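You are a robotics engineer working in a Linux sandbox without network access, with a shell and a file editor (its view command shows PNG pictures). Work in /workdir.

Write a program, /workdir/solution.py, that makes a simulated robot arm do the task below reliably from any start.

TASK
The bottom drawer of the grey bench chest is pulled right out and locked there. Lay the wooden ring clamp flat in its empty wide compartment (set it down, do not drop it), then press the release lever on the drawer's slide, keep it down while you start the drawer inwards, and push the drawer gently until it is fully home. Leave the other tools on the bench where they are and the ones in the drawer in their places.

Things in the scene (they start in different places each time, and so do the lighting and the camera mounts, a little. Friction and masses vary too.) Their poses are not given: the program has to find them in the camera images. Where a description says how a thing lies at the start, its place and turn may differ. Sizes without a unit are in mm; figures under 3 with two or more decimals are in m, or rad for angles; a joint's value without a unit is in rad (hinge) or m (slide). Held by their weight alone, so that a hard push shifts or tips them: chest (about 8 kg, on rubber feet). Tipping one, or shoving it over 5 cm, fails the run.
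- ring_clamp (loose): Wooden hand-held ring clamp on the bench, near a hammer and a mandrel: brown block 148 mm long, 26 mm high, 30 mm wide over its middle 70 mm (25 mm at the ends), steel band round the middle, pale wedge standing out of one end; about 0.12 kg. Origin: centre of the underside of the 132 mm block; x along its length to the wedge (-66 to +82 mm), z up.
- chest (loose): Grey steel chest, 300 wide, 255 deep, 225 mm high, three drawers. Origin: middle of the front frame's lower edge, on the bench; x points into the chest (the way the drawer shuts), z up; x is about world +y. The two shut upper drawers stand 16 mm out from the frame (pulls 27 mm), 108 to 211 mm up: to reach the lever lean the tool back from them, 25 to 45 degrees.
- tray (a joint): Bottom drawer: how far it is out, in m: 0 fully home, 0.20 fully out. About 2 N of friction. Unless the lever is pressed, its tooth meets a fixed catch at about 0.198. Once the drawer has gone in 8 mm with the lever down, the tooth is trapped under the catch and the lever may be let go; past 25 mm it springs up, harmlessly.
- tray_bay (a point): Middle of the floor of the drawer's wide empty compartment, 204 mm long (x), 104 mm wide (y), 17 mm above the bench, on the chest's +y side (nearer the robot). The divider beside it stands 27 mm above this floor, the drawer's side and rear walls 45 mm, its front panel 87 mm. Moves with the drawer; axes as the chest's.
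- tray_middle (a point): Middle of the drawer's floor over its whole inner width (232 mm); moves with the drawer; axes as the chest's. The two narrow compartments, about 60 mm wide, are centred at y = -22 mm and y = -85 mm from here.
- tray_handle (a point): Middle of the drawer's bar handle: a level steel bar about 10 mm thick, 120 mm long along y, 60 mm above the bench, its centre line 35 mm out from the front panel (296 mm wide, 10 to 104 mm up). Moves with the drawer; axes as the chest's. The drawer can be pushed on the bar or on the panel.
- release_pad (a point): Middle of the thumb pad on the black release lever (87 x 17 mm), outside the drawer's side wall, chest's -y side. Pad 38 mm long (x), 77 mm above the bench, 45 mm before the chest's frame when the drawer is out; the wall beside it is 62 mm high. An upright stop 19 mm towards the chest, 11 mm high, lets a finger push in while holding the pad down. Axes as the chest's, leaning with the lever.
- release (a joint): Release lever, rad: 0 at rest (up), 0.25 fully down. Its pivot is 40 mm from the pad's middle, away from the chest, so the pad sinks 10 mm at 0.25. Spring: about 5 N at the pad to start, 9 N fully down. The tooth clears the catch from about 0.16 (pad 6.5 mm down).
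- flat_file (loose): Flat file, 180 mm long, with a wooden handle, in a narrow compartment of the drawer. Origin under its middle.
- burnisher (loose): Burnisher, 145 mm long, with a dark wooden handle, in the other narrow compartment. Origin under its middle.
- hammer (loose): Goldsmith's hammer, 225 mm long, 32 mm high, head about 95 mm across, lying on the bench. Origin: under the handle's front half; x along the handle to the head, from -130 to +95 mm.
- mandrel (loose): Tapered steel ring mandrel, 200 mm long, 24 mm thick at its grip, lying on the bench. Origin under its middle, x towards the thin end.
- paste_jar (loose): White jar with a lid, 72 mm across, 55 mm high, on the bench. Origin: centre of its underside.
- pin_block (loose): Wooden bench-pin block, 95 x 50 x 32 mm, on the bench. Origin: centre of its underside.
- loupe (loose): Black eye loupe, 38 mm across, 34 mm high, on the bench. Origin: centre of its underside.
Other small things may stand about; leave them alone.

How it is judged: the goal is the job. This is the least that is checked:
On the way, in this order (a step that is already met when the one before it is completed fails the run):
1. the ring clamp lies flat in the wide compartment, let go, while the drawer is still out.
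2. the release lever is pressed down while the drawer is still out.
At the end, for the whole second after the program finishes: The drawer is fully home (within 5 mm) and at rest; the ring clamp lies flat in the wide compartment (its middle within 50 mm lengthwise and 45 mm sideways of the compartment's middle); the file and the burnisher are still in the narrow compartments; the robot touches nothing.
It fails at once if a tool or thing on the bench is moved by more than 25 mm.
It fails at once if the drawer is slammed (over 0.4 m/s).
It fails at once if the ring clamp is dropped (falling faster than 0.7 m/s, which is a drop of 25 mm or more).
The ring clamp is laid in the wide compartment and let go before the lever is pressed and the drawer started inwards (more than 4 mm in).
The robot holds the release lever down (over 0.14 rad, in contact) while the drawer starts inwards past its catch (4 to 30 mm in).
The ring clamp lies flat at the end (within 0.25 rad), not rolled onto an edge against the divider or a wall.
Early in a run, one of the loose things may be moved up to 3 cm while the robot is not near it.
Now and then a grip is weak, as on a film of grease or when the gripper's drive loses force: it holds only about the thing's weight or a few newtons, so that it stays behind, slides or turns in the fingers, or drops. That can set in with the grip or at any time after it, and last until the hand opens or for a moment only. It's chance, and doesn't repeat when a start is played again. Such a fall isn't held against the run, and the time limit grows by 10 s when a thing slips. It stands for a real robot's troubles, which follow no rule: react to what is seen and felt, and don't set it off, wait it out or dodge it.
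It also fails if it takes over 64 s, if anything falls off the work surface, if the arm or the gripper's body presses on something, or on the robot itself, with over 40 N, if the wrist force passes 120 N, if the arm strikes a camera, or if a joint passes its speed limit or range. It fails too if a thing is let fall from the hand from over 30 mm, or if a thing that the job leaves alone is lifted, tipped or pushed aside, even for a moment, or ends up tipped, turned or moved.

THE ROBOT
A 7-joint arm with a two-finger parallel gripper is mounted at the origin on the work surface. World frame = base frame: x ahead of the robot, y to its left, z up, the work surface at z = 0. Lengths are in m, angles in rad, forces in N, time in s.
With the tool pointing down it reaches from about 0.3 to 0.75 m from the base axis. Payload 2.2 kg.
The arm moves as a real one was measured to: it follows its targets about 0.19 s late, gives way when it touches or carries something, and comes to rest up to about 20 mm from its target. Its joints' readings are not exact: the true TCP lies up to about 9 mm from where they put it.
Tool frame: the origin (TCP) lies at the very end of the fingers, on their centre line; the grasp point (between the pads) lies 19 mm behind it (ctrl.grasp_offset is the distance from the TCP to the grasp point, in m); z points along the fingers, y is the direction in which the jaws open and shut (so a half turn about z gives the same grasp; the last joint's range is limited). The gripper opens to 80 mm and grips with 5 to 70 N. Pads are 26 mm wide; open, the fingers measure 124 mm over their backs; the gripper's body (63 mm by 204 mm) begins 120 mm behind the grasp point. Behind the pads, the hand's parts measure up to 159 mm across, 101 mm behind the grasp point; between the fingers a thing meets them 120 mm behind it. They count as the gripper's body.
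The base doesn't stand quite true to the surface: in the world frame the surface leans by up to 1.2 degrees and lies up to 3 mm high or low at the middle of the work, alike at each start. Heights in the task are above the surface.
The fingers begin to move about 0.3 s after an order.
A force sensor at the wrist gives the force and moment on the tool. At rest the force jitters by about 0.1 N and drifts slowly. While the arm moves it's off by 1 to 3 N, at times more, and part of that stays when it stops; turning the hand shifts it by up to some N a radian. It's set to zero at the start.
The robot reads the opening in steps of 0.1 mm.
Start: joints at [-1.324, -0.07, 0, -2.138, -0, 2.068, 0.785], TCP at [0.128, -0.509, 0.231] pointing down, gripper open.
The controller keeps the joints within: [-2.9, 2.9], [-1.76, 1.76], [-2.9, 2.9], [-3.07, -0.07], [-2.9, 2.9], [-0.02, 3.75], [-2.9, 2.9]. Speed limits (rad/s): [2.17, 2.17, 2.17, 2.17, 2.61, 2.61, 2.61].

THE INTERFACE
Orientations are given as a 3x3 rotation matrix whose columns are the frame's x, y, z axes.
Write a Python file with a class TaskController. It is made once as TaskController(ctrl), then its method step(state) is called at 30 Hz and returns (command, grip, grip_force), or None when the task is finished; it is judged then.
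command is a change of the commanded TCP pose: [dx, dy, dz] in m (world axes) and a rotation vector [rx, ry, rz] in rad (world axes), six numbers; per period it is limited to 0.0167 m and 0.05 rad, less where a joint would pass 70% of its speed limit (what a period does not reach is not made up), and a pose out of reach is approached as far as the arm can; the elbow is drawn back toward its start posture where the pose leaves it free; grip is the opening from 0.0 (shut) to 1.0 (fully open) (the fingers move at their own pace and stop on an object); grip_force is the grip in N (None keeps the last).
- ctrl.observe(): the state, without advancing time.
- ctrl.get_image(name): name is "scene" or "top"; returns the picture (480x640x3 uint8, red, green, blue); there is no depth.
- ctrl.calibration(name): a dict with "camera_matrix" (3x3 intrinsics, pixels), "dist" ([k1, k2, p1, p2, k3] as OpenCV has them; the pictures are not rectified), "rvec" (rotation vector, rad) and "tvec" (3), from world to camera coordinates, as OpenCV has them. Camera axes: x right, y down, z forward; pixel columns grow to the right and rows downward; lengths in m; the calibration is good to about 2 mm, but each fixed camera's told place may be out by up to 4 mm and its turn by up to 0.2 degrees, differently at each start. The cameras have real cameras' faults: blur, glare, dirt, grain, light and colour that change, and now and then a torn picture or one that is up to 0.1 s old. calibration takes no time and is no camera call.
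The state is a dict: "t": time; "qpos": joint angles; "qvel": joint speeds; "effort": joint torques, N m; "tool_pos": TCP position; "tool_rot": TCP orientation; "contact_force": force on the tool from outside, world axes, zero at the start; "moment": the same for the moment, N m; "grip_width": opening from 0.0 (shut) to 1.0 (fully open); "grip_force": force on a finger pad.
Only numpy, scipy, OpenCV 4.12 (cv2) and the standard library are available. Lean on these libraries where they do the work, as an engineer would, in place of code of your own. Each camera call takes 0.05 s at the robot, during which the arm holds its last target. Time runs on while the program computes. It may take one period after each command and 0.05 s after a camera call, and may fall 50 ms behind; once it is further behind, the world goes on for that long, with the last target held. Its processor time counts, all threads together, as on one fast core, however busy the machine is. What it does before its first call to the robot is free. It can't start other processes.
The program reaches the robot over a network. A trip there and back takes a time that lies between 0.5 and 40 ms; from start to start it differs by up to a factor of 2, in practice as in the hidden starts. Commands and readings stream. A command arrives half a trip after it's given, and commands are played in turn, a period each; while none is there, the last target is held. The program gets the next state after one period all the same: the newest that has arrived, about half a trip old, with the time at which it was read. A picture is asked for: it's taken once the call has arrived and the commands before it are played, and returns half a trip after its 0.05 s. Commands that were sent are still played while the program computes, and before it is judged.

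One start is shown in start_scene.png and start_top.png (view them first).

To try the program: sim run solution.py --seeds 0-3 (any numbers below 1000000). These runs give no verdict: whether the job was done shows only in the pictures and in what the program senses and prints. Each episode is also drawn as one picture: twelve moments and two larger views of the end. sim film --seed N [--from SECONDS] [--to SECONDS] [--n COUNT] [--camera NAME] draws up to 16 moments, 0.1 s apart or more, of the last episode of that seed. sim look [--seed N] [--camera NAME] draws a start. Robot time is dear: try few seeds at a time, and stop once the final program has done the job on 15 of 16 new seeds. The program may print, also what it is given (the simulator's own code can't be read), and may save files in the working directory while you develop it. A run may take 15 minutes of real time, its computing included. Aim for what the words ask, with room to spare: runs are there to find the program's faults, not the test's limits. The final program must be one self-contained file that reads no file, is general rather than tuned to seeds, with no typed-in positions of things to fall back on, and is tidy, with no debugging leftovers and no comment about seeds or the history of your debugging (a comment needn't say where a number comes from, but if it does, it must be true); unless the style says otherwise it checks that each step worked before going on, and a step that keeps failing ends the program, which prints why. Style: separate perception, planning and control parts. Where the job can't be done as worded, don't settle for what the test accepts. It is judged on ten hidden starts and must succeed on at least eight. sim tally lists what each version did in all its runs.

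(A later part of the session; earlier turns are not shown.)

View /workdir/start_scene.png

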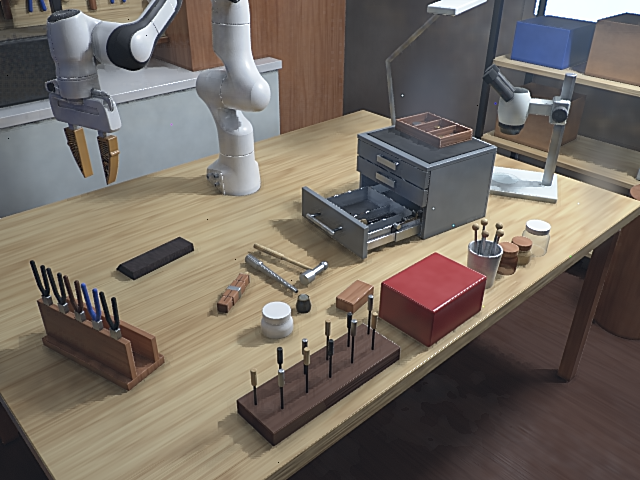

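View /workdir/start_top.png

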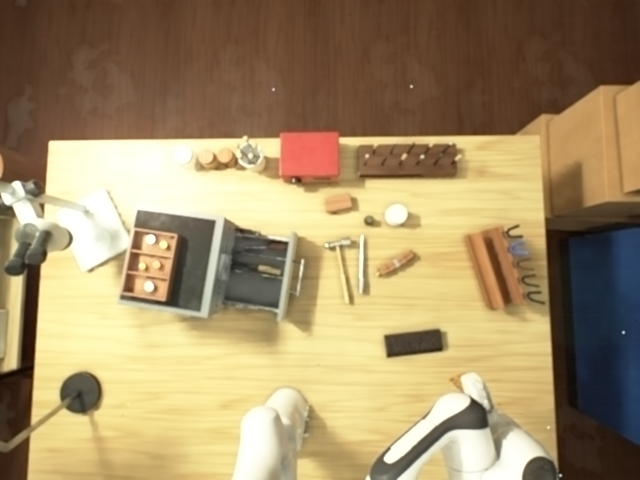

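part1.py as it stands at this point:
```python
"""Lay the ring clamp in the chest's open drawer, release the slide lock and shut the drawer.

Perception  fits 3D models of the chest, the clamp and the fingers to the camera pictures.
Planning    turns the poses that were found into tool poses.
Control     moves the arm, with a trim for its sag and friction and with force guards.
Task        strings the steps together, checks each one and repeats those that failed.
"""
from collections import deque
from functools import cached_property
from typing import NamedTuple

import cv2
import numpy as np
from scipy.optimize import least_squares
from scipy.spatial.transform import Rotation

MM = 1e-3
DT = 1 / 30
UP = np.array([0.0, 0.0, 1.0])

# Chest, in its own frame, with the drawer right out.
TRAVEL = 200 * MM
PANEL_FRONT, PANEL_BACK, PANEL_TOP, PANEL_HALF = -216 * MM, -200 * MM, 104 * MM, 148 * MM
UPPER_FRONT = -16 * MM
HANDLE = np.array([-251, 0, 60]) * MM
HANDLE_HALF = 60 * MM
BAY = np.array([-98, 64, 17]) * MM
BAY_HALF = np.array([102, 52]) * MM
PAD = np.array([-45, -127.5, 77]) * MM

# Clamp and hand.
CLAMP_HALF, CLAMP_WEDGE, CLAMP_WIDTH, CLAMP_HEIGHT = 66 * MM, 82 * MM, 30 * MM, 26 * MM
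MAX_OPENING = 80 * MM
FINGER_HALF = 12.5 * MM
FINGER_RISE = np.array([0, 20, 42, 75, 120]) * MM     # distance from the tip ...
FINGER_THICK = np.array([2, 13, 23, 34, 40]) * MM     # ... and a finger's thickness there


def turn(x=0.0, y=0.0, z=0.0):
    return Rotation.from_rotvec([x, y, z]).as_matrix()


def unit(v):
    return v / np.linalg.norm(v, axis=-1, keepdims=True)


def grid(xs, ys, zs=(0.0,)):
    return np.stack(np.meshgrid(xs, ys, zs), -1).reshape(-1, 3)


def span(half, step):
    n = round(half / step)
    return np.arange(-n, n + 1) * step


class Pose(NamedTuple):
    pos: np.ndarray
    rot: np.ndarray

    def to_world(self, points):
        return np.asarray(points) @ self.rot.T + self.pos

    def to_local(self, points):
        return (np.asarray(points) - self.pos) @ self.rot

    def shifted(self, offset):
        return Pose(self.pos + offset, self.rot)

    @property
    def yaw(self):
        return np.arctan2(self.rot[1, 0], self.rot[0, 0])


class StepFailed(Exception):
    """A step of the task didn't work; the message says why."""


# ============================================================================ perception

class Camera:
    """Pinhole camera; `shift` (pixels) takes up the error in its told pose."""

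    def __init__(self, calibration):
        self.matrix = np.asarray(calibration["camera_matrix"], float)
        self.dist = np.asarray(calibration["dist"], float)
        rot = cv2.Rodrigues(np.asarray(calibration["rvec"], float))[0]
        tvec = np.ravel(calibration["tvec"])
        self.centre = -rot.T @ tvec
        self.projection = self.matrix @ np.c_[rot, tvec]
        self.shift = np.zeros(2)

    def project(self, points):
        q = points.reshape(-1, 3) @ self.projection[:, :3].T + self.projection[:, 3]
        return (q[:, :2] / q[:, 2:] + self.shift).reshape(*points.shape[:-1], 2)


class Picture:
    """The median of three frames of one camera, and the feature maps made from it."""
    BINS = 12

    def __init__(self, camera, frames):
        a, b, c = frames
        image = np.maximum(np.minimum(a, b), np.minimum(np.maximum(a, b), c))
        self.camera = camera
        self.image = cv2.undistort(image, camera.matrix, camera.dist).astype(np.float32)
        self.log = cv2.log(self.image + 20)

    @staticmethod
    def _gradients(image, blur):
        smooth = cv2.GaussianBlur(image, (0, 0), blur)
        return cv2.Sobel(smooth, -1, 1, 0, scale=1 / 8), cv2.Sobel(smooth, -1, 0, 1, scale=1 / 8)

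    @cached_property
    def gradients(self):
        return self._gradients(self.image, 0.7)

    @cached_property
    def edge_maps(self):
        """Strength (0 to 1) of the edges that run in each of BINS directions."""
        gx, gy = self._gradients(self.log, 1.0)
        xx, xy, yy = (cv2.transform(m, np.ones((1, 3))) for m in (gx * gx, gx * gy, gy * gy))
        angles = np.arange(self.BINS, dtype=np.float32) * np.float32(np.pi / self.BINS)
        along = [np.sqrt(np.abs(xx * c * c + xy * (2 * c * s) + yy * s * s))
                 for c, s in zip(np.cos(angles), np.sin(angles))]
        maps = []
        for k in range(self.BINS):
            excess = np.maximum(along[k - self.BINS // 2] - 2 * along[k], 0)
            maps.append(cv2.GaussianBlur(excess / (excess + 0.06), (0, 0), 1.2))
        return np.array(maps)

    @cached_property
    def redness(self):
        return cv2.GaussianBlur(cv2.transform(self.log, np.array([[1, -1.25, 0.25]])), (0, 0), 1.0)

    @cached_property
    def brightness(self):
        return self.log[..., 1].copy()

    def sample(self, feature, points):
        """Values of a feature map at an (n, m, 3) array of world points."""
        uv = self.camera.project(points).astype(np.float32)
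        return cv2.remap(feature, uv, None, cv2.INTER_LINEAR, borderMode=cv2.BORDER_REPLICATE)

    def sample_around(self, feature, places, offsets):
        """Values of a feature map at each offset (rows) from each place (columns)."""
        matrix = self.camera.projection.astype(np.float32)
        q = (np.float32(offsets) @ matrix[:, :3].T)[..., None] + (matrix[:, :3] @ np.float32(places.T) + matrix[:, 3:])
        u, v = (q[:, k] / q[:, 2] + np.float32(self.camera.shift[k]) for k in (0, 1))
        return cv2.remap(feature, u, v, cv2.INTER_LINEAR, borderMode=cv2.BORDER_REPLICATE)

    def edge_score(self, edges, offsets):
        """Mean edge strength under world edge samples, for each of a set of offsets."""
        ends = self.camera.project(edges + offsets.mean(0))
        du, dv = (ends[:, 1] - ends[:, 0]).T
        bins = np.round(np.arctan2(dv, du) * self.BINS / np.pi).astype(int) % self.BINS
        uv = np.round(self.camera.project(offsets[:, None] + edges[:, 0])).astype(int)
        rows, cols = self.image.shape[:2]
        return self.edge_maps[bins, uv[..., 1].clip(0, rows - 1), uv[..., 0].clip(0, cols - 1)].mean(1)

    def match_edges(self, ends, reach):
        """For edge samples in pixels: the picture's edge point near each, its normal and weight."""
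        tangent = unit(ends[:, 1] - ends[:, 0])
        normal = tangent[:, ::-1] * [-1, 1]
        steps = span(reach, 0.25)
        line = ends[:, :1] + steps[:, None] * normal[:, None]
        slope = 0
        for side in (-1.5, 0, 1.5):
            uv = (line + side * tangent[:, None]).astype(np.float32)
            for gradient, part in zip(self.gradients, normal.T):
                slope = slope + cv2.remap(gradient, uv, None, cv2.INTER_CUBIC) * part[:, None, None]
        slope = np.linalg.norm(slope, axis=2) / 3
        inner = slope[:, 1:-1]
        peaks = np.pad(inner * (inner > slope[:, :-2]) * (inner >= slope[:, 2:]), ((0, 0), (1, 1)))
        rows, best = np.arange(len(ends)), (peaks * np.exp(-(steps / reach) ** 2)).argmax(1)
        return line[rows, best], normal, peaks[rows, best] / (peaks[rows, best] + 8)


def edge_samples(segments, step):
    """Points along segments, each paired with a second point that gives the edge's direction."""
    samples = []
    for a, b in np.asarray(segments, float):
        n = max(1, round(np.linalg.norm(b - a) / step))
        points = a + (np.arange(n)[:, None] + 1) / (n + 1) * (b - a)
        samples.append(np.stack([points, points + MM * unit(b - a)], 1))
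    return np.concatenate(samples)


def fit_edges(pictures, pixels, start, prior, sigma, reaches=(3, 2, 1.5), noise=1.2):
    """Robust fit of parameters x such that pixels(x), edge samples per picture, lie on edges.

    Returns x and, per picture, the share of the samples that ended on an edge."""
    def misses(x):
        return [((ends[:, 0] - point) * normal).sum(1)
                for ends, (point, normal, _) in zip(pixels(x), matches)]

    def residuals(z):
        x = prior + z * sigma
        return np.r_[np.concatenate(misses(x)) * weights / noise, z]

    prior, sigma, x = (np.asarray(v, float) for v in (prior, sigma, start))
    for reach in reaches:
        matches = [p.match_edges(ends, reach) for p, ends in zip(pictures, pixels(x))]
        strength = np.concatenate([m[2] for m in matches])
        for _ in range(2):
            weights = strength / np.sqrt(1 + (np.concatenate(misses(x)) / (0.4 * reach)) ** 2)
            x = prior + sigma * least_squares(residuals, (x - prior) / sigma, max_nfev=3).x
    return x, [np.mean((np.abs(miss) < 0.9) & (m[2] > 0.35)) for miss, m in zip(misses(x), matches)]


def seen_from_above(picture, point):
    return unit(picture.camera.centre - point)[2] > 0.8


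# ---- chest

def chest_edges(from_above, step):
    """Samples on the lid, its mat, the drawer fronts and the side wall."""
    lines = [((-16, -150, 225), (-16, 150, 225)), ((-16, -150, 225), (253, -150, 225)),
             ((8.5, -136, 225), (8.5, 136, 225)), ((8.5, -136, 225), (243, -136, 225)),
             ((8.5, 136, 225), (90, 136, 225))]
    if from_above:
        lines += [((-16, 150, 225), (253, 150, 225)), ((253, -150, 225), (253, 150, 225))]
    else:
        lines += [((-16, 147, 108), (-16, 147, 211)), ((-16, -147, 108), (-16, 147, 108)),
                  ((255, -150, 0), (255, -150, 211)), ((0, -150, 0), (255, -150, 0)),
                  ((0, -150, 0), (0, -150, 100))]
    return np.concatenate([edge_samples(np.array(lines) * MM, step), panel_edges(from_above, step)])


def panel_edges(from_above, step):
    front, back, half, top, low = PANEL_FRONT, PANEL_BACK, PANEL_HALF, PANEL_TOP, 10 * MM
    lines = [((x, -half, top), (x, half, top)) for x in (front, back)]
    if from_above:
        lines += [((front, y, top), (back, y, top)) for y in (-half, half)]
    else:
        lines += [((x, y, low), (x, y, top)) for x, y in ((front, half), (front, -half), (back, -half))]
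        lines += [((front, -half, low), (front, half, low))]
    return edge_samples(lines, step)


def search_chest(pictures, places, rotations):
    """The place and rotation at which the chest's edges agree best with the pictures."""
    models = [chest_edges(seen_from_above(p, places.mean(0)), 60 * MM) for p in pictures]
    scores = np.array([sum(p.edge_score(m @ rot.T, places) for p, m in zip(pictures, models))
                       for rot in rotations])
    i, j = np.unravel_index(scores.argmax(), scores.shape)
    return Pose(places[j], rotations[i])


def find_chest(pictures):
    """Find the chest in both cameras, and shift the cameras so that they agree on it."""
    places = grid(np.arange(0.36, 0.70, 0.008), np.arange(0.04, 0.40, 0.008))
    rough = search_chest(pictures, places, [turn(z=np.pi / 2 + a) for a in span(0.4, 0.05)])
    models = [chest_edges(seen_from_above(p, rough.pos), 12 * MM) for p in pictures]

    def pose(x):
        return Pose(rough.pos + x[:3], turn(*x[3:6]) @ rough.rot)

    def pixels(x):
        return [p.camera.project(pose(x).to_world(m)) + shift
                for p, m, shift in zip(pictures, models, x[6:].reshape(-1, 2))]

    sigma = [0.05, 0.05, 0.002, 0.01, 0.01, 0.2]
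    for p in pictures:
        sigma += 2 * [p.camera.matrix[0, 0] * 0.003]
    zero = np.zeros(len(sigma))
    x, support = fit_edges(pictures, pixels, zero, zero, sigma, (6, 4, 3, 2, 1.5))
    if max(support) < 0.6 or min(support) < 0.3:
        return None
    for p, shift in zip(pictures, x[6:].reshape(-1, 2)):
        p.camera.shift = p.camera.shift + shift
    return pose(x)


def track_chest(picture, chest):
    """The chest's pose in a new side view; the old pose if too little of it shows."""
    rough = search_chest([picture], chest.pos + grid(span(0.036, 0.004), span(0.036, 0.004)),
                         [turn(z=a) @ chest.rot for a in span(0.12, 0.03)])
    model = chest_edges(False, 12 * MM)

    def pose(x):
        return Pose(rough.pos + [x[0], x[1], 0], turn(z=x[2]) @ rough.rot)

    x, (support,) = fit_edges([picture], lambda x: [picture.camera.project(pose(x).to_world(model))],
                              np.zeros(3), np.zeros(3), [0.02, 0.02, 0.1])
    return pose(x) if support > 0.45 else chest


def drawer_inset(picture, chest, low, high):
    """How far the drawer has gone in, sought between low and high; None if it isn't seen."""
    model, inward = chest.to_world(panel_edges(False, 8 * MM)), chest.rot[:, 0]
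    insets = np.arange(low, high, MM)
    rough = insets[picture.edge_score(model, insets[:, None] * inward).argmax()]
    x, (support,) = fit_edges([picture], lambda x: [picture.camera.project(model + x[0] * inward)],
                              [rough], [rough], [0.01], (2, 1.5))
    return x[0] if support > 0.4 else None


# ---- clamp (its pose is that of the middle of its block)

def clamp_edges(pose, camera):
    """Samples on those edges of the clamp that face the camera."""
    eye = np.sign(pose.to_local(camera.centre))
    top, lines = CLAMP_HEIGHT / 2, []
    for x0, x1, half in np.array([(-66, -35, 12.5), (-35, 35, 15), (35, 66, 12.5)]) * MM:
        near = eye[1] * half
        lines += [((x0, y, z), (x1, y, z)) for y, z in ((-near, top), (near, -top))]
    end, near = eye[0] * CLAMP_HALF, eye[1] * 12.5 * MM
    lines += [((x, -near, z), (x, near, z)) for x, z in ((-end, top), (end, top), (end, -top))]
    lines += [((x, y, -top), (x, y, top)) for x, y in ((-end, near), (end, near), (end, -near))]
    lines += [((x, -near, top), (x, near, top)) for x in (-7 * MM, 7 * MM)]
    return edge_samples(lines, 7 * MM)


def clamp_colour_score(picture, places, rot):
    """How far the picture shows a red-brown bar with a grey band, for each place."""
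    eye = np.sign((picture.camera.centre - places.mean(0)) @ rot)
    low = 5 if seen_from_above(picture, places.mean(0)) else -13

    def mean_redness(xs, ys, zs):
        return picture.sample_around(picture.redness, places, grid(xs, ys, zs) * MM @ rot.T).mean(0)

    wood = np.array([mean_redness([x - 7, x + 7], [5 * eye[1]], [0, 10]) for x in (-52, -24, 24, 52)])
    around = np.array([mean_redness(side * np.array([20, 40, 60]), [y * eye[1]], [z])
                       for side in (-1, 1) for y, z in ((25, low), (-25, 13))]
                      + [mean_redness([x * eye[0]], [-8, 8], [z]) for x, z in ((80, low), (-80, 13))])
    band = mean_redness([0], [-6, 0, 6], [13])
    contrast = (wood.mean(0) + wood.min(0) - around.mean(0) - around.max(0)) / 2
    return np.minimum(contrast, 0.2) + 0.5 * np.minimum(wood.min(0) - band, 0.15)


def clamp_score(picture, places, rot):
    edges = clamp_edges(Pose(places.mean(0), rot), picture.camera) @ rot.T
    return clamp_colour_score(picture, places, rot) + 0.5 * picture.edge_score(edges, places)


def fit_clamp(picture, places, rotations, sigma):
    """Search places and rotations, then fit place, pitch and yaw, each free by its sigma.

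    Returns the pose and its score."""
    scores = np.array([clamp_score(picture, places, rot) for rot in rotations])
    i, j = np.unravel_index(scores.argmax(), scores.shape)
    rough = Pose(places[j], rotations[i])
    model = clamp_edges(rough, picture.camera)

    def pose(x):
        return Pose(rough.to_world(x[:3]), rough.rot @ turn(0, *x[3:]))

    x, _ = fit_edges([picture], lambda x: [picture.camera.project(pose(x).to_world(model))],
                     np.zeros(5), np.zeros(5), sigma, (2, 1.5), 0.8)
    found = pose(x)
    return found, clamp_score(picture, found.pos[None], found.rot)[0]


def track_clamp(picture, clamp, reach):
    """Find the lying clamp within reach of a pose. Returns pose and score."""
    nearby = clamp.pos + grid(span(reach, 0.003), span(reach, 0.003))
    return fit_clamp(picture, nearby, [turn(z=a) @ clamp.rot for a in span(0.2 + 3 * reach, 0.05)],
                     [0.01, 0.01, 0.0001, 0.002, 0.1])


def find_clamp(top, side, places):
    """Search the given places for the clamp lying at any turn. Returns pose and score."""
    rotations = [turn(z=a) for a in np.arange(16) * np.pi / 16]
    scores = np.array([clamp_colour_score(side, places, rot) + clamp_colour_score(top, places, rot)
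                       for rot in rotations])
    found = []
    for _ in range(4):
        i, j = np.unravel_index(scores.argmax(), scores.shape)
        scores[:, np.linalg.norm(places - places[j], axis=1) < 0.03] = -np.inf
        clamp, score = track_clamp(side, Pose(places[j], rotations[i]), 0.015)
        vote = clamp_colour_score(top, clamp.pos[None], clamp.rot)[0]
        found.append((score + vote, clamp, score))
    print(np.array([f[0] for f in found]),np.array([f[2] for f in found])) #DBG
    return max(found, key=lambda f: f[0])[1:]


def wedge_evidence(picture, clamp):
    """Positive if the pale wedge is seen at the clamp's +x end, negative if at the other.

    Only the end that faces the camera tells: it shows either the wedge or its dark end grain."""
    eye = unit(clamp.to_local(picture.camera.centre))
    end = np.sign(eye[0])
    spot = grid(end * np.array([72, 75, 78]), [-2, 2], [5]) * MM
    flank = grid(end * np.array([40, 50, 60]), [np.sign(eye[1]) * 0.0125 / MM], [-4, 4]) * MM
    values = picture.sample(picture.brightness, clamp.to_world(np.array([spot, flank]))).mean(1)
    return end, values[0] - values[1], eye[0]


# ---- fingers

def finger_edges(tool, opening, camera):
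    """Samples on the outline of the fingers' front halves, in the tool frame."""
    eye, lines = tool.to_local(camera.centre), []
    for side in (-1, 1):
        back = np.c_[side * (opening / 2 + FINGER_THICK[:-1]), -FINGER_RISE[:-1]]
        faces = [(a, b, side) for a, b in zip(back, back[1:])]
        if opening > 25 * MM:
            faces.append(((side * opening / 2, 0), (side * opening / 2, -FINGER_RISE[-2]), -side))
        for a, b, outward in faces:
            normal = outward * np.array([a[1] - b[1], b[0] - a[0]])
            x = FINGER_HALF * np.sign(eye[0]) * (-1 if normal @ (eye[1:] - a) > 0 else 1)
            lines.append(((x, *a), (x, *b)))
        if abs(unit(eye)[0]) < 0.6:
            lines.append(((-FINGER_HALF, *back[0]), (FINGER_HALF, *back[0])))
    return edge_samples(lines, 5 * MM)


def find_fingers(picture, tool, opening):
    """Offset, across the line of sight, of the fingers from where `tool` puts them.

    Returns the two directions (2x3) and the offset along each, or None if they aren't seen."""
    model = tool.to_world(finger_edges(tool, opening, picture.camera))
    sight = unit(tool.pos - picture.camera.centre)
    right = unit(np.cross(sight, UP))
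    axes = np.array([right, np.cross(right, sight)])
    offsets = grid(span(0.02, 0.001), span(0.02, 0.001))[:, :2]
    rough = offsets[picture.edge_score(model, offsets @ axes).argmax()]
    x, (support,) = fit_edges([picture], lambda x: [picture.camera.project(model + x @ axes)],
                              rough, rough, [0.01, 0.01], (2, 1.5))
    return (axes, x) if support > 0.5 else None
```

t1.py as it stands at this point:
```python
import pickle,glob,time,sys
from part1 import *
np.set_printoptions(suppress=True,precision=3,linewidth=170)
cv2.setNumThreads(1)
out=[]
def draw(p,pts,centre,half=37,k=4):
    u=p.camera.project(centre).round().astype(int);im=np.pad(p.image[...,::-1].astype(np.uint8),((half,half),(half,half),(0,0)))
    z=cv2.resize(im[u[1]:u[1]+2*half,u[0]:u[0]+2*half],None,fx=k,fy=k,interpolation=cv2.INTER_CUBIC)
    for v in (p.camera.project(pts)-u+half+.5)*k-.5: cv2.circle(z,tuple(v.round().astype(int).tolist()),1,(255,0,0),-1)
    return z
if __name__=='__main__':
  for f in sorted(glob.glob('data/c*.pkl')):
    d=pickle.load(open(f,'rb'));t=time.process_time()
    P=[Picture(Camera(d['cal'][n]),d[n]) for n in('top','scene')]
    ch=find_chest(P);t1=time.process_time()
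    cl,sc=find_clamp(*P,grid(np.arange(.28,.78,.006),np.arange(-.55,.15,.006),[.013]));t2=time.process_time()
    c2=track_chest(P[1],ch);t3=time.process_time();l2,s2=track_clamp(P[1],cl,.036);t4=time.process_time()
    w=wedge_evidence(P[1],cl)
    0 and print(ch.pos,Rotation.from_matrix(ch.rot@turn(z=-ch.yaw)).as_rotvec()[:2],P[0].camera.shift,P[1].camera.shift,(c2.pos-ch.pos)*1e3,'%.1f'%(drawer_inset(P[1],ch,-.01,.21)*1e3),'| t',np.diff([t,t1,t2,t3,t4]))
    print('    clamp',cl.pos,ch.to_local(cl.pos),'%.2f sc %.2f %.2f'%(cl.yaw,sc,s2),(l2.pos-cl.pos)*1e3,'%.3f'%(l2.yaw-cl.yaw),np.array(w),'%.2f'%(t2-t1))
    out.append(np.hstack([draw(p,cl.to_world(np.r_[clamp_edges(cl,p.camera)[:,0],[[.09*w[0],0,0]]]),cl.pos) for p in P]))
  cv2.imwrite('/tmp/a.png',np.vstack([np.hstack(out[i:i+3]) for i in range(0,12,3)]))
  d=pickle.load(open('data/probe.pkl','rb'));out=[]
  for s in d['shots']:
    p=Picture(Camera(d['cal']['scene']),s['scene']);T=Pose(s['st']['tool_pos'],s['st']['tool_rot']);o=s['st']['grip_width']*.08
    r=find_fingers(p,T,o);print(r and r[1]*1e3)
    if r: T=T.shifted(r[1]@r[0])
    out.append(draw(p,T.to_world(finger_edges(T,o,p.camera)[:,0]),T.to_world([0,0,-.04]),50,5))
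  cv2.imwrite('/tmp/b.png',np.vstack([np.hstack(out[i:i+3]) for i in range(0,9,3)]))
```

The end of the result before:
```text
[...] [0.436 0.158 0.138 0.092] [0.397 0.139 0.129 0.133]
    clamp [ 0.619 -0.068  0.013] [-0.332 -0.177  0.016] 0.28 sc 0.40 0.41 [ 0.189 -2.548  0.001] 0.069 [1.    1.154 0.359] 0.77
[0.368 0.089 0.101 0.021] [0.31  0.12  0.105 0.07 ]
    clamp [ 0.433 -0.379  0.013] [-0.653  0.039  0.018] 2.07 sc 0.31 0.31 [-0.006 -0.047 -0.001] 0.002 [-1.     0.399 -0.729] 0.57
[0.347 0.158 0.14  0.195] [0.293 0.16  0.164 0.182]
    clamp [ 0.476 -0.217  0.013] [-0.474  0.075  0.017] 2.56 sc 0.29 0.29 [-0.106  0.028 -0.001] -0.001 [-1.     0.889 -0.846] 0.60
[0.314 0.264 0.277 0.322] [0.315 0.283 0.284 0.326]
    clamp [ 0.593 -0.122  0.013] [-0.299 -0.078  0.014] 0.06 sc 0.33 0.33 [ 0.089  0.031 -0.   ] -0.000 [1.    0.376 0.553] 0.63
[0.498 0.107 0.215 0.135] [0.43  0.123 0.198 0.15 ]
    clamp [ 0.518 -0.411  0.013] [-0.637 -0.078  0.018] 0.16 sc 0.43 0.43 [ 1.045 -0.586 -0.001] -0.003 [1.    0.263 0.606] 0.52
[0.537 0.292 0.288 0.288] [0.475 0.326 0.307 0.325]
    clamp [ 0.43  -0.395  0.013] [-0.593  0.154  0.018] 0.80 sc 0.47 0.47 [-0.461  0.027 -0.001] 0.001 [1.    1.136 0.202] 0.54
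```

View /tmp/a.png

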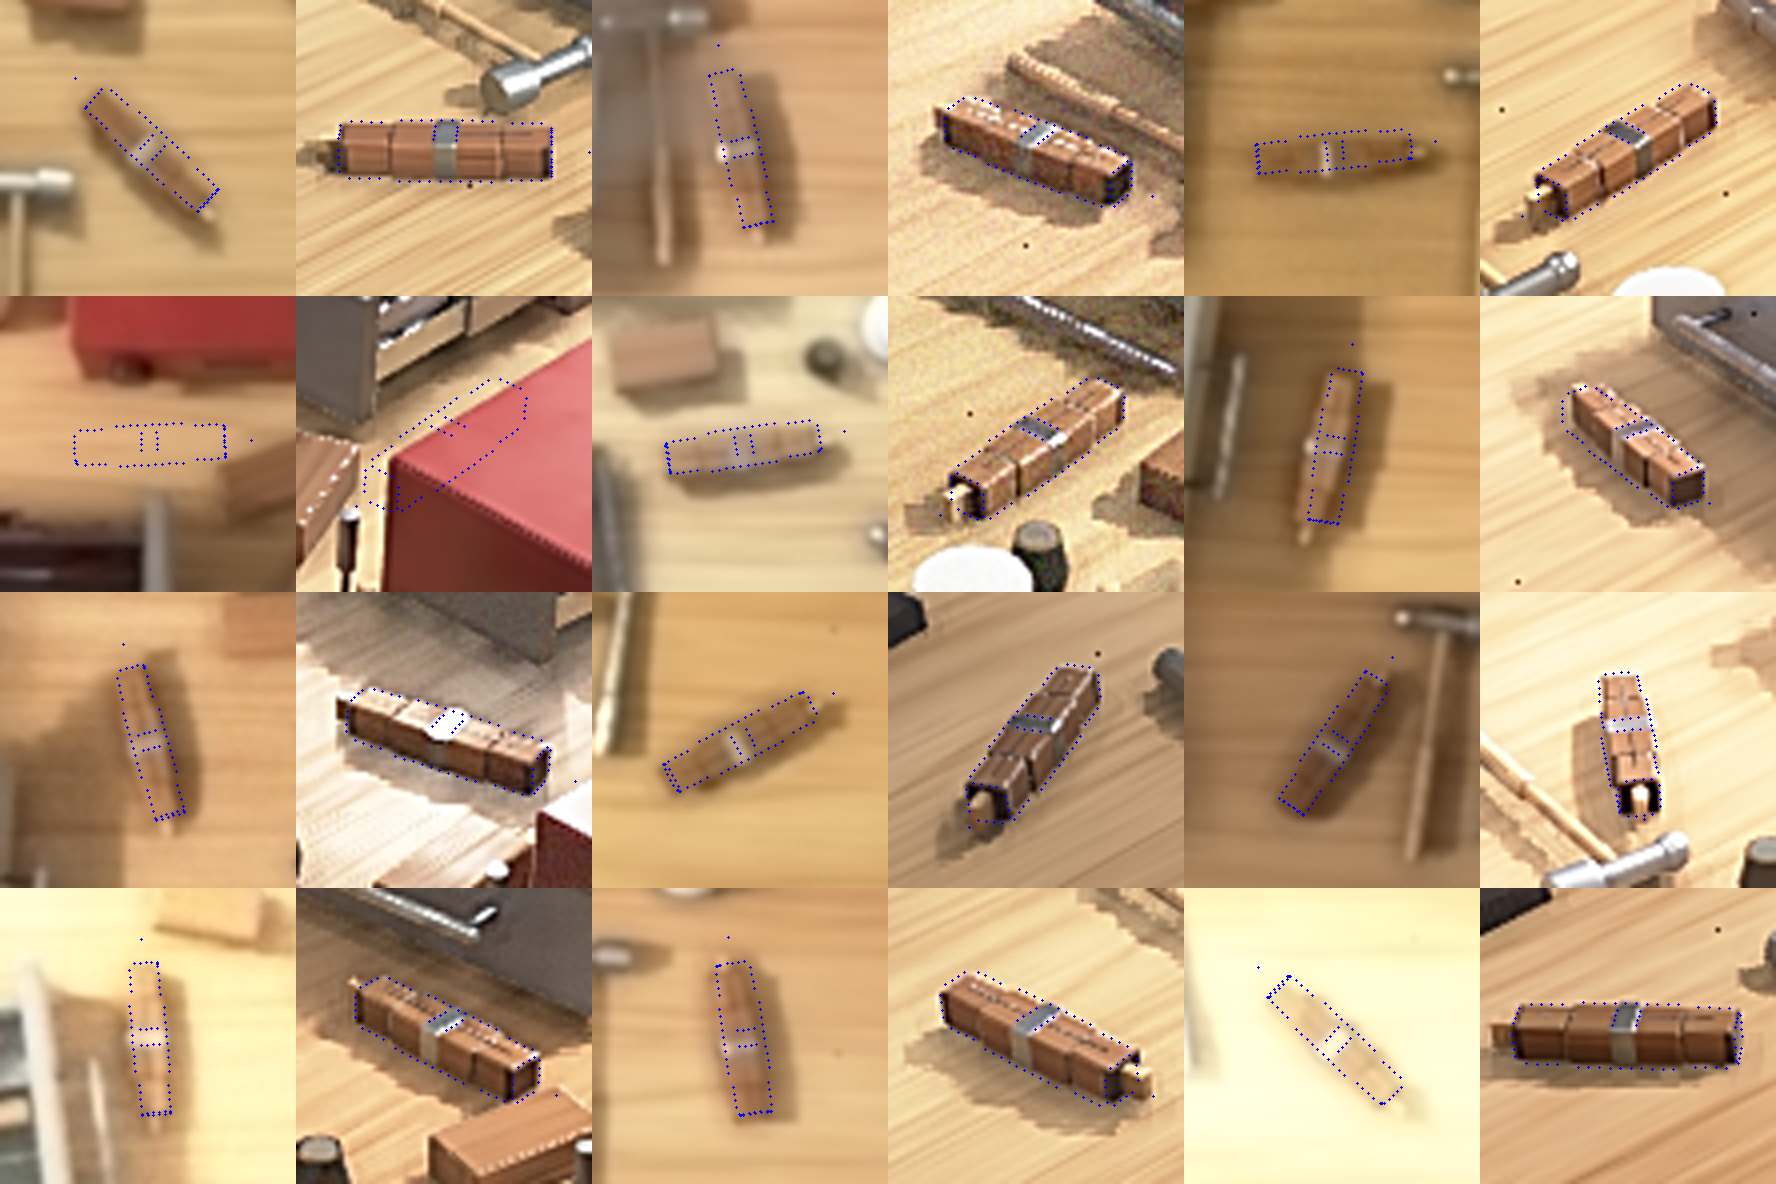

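```bash
cd /workdir; cat > /tmp/z.py <<'E'
import sys;sys.path.insert(0,'.')
from t1 import *
fs=sorted(glob.glob('data/c*.pkl'));out=[]
for k in(0,2,5,8,10,11):
    d=pickle.load(open(fs[k],'rb'));P=[Picture(Camera(d['cal'][n]),d[n]) for n in('top','scene')];ch=find_chest(P)
    cl,sc=find_clamp(*P,grid(np.arange(.28,.7,.006),np.arange(-.55,0,.006),[.013]))
    out.append(draw(P[1],cl.to_world(clamp_edges(cl,P[1].camera)[:,0]),cl.pos,33,10))
cv2.imwrite('/tmp/a.png',np.vstack([np.hstack(out[i:i+3]) for i in range(0,6,3)]))
E
python3 /tmp/z.py
```

View /tmp/a.png

```text
[0.516 0.142 0.136 0.151] [0.44  0.116 0.139 0.142]
[0.45  0.166 0.144 0.059] [0.402 0.193 0.18  0.073]
[0.326 0.156 0.102 0.187] [0.299 0.173 0.119 0.188]
[0.347 0.158 0.14  0.195] [0.293 0.16  0.164 0.182]
[0.498 0.215 0.18  0.142] [0.43  0.198 0.164 0.143]
[0.537 0.17  0.142 0.191] [0.475 0.16  0.164 0.156]
```

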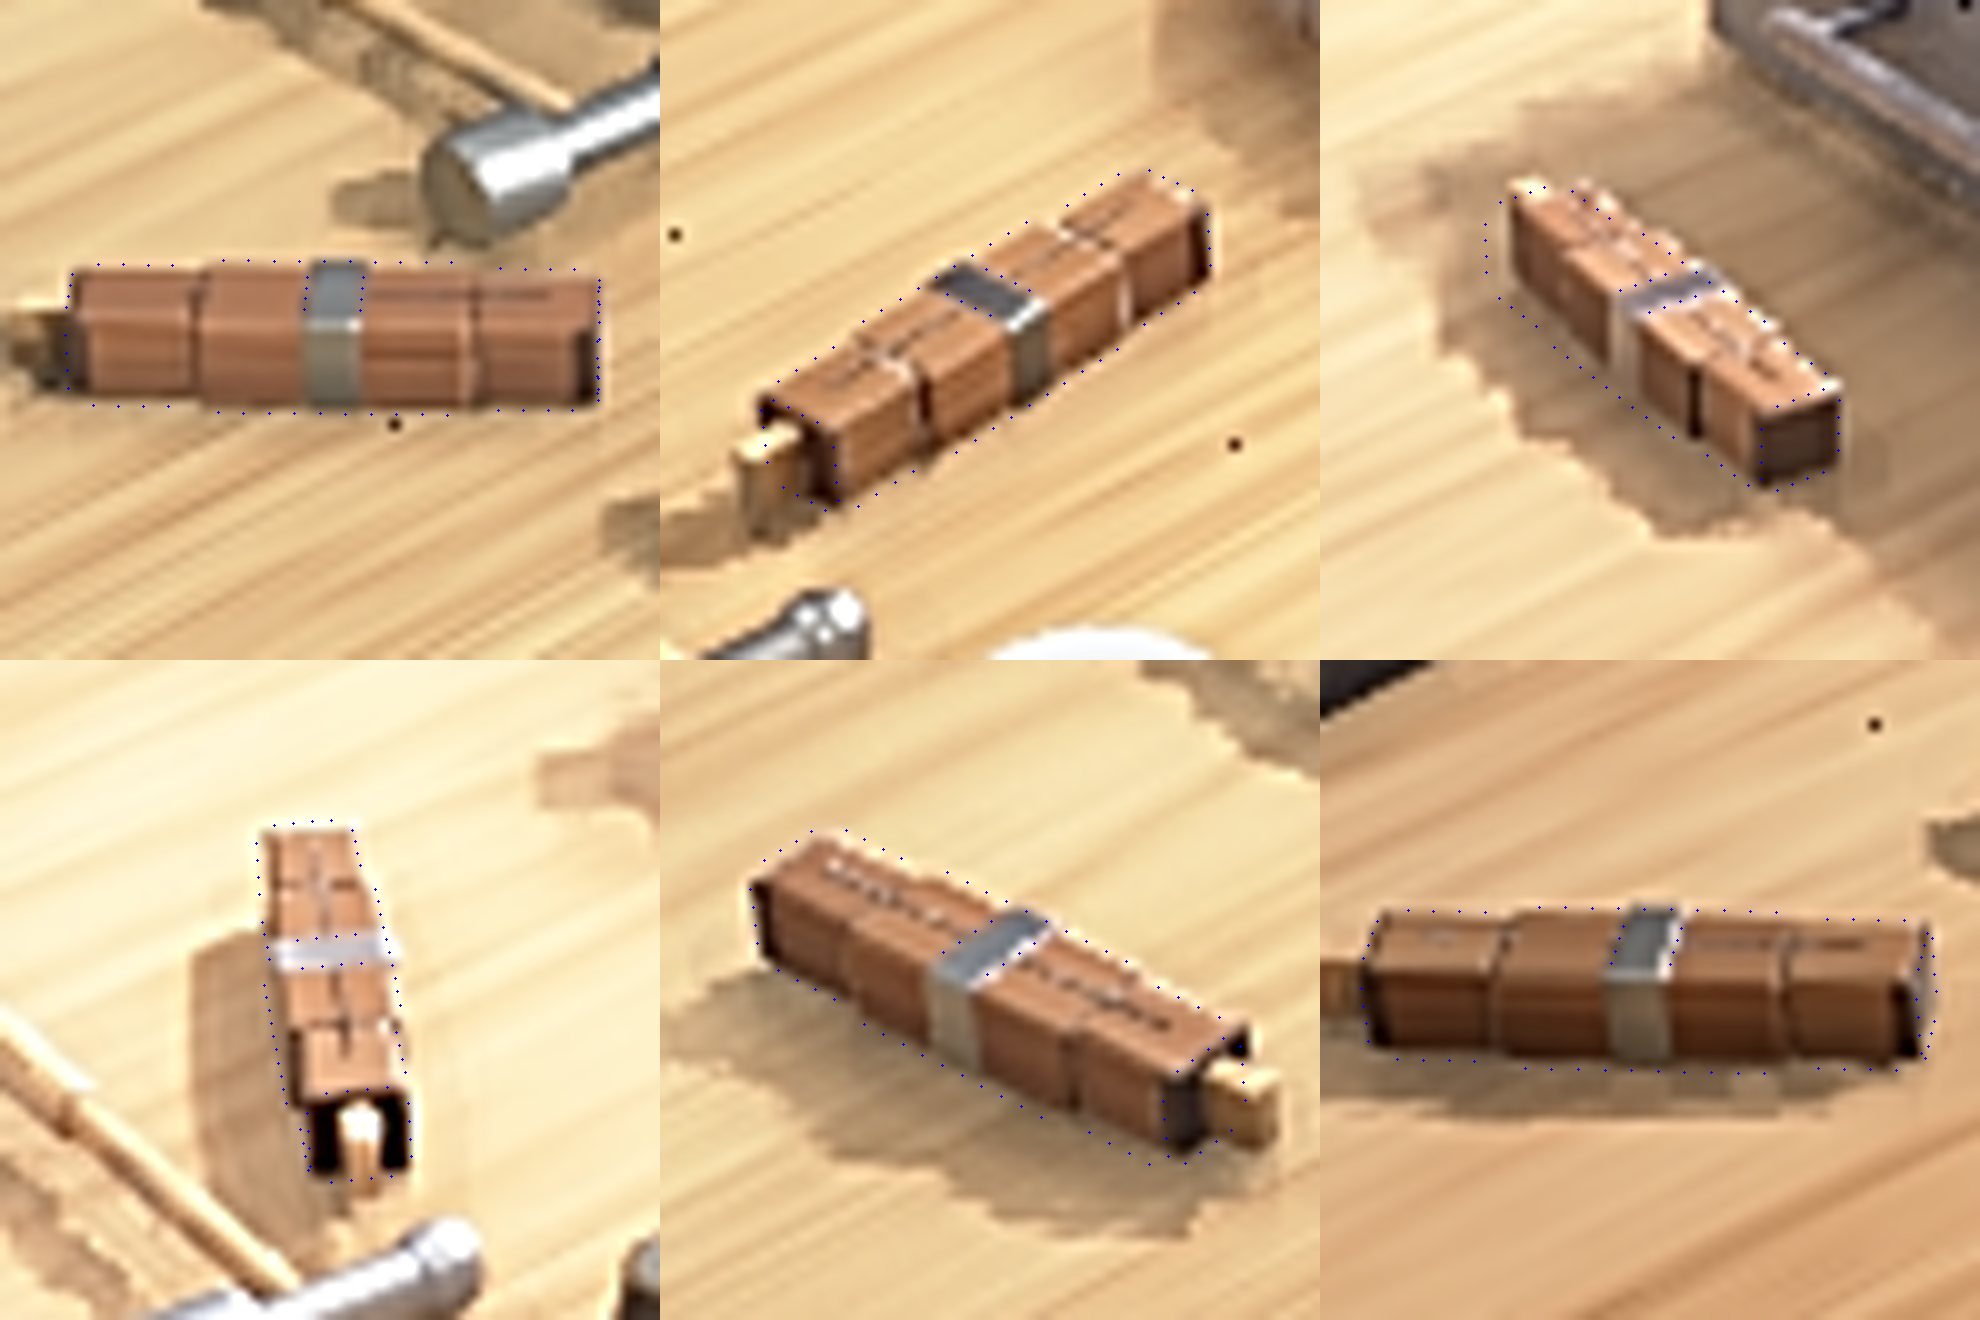

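```bash
cd /workdir; python3 - <<'E'
s=open('part1.py').read()
a=s.index('def clamp_edges');b=s.index('def clamp_colour_score')
s=s[:a]+'''def clamp_edges(pose, camera):
    """Samples on those edges of the clamp that face the camera (its corners are rounded off)."""
    ex, ey, _ = np.sign(pose.to_local(camera.centre))
    lines = []
    for x0, x1, y, z in ((-66, -35, 12, 11), (-35, 35, 14.3, 12.2), (35, 66, 12, 11)):
        lines += [((x0, a * y, b * z), (x1, a * y, b * z)) for a, b in ((-ey, 1), (ey, 1), (ey, -1))]
    end, near = 66 * ex, 12 * ey
    lines += [((x, -near, z), (x, near, z)) for x, z in ((-end, 11), (end, 11), (end, -11))]
    lines += [((x, y, -11), (x, y, 11)) for x, y in ((-end, near), (end, near), (end, -near))]
    for x in (-7, 7):
        lines += [((x, -15, 13), (x, 15, 13)), ((x, 15 * ey, -13), (x, 15 * ey, 13))]
    return edge_samples(np.array(lines) * MM, 7 * MM)


'''+s[b:]
s=s.replace('''    return np.minimum(contrast, 0.2) + 0.5 * np.minimum(wood.min(0) - band, 0.15)
''','''    banded = np.minimum(wood.min(0) - band, 0.15)
    too_red = np.maximum(wood.max(0) - picture.usual_redness - 0.4, 0)
    return np.minimum(contrast, 0.15) + 0.5 * banded - too_red
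''')
s=s.replace('''    @cached_property
    def brightness''','''    @cached_property
    def usual_redness(self):
        """That of the bench, which fills the middle of the picture."""
        return np.median(self.redness[160:340:4, 160:480:4])

    @cached_property
    def brightness''')
a=s.index('def wedge_evidence');b=s.index('# ---- fingers')
s=s[:a]+'''def find_held_clamp(picture, expected):
    """Find the clamp between the fingers, where it may have slid or turned."""
    places = expected.to_world(grid(span(0.016, 0.002), [0], np.arange(-0.012, 0.005, 0.002)))
    return fit_clamp(picture, places, [expected.rot @ turn(y=a) for a in span(0.7, 0.07)],
                     [0.01, 0.001, 0.003, 0.1, 0.01])


def wedge_side(picture, clamp):
    """From +1 (the wedge is surely at the clamp's +x end) to -1 (surely at the other end).

    The end that faces the camera shows either the pale wedge or a dark cap."""
    ex, ey, _ = np.sign(clamp.to_local(picture.camera.centre))
    spot = grid(ex * np.array([69, 71, 73]), [-2 * ey, 1 * ey], [7])
    flank = grid(ex * np.array([42, 49, 56]), [12 * ey], [-4, 4])
    spot, flank = picture.sample(picture.brightness, clamp.to_world(np.array([spot, flank]) * MM)).mean(1)
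    return ex * np.clip((spot - flank) / 0.25, -1, 1)


'''+s[b:]
open('part1.py','w').write(s)
s=open('t1.py').read()
s=s.replace("w=wedge_evidence(P[1],cl)","w=[wedge_side(P[1],cl),P[1].sample(P[1].redness,cl.to_world(grid([-.05,-.02,.02,.05],[0],[.005]))[None]).max()-P[1].usual_redness]").replace("np.arange(-.55,.15","np.arange(-.55,.15")
open('t1.py','w').write(s)
E
OMP_NUM_THREADS=1 OPENBLAS_NUM_THREADS=1 python3 t1.py | head -24
```

View /tmp/a.png

```text
[0.489 0.141 0.14  0.172] [0.415 0.112 0.14  0.163]
    clamp [ 0.509 -0.217  0.013] [-0.42   0.026  0.019] 0.78 sc 0.42 0.42 [ 0.025 -0.036  0.   ] -0.002 [1.    0.172] 0.77
[0.4   0.164 0.197 0.122] [0.377 0.178 0.21  0.112]
    clamp [ 0.483 -0.169  0.013] [-0.376  0.01   0.016] 0.24 sc 0.38 0.37 [-0.09  -0.142  0.001] 0.011 [-0.772  0.157] 0.58
[0.435 0.136 0.178 0.158] [0.394 0.213 0.194 0.169]
    clamp [ 0.489 -0.269  0.013] [-0.459  0.031  0.017] 1.67 sc 0.39 0.39 [ 0.015  0.056 -0.   ] 0.005 [-1.     0.135] 0.53
[0.064 0.252 0.25  0.209] [0.178 0.219 0.236 0.21 ]
    clamp [ 0.583 -0.179  0.013] [-0.326 -0.059  0.015] 2.62 sc 0.22 0.22 [ 0.007 -0.248 -0.   ] -0.000 [-1.     0.115] 0.64
[0.35  0.187 0.129 0.07 ] [0.309 0.196 0.172 0.089]
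    clamp [ 0.612 -0.224  0.013] [-0.391 -0.112  0.016] 1.71 sc 0.31 0.31 [0.047 0.139 0.001] -0.002 [-1.     0.126] 0.55
[0.308 0.166 0.097 0.197] [0.297 0.182 0.113 0.197]
    clamp [ 0.462 -0.056  0.013] [-0.332  0.002  0.017] 2.94 sc 0.30 0.30 [-0.177  0.171  0.001] -0.003 [1.    0.149] 0.61
[0.444 0.158 0.193 0.135] [0.408 0.147 0.192 0.178]
    clamp [ 0.62  -0.068  0.013] [-0.331 -0.177  0.016] 0.27 sc 0.41 0.41 [-0.158 -0.173  0.001] 0.008 [1.    0.109] 0.55
[0.345 0.111 0.095 0.024] [0.287 0.136 0.114 0.074]
    clamp [ 0.433 -0.378  0.013] [-0.652  0.039  0.018] 2.07 sc 0.29 0.29 [-0.056 -0.014 -0.   ] 0.000 [-1.     0.072] 0.59
[0.33  0.144 0.127 0.193] [0.275 0.144 0.139 0.177]
    clamp [ 0.476 -0.218  0.013] [-0.474  0.075  0.017] 2.56 sc 0.28 0.27 [ 0.061 -0.01  -0.001] -0.000 [-1.     0.178] 0.60
[0.322 0.21  0.091 0.11 ] [0.323 0.176 0.084 0.17 ]
    clamp [ 0.592 -0.122  0.013] [-0.298 -0.077  0.014] 0.07 sc 0.32 0.32 [-0.004  0.013  0.001] -0.001 [-1.     0.108] 0.54
[0.496 0.122 0.212 0.159] [0.429 0.136 0.195 0.179]
    clamp [ 0.518 -0.411  0.013] [-0.637 -0.078  0.018] 0.18 sc 0.43 0.43 [ 0.315 -0.032 -0.001] 0.002 [1.    0.159] 0.48
[0.538 0.192 0.2   0.156] [0.472 0.165 0.216 0.171]
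    clamp [ 0.43  -0.395  0.013] [-0.592  0.154  0.018] 0.79 sc 0.47 0.47 [-0.041 -0.039  0.001] 0.000 [1.    0.124] 0.55
```

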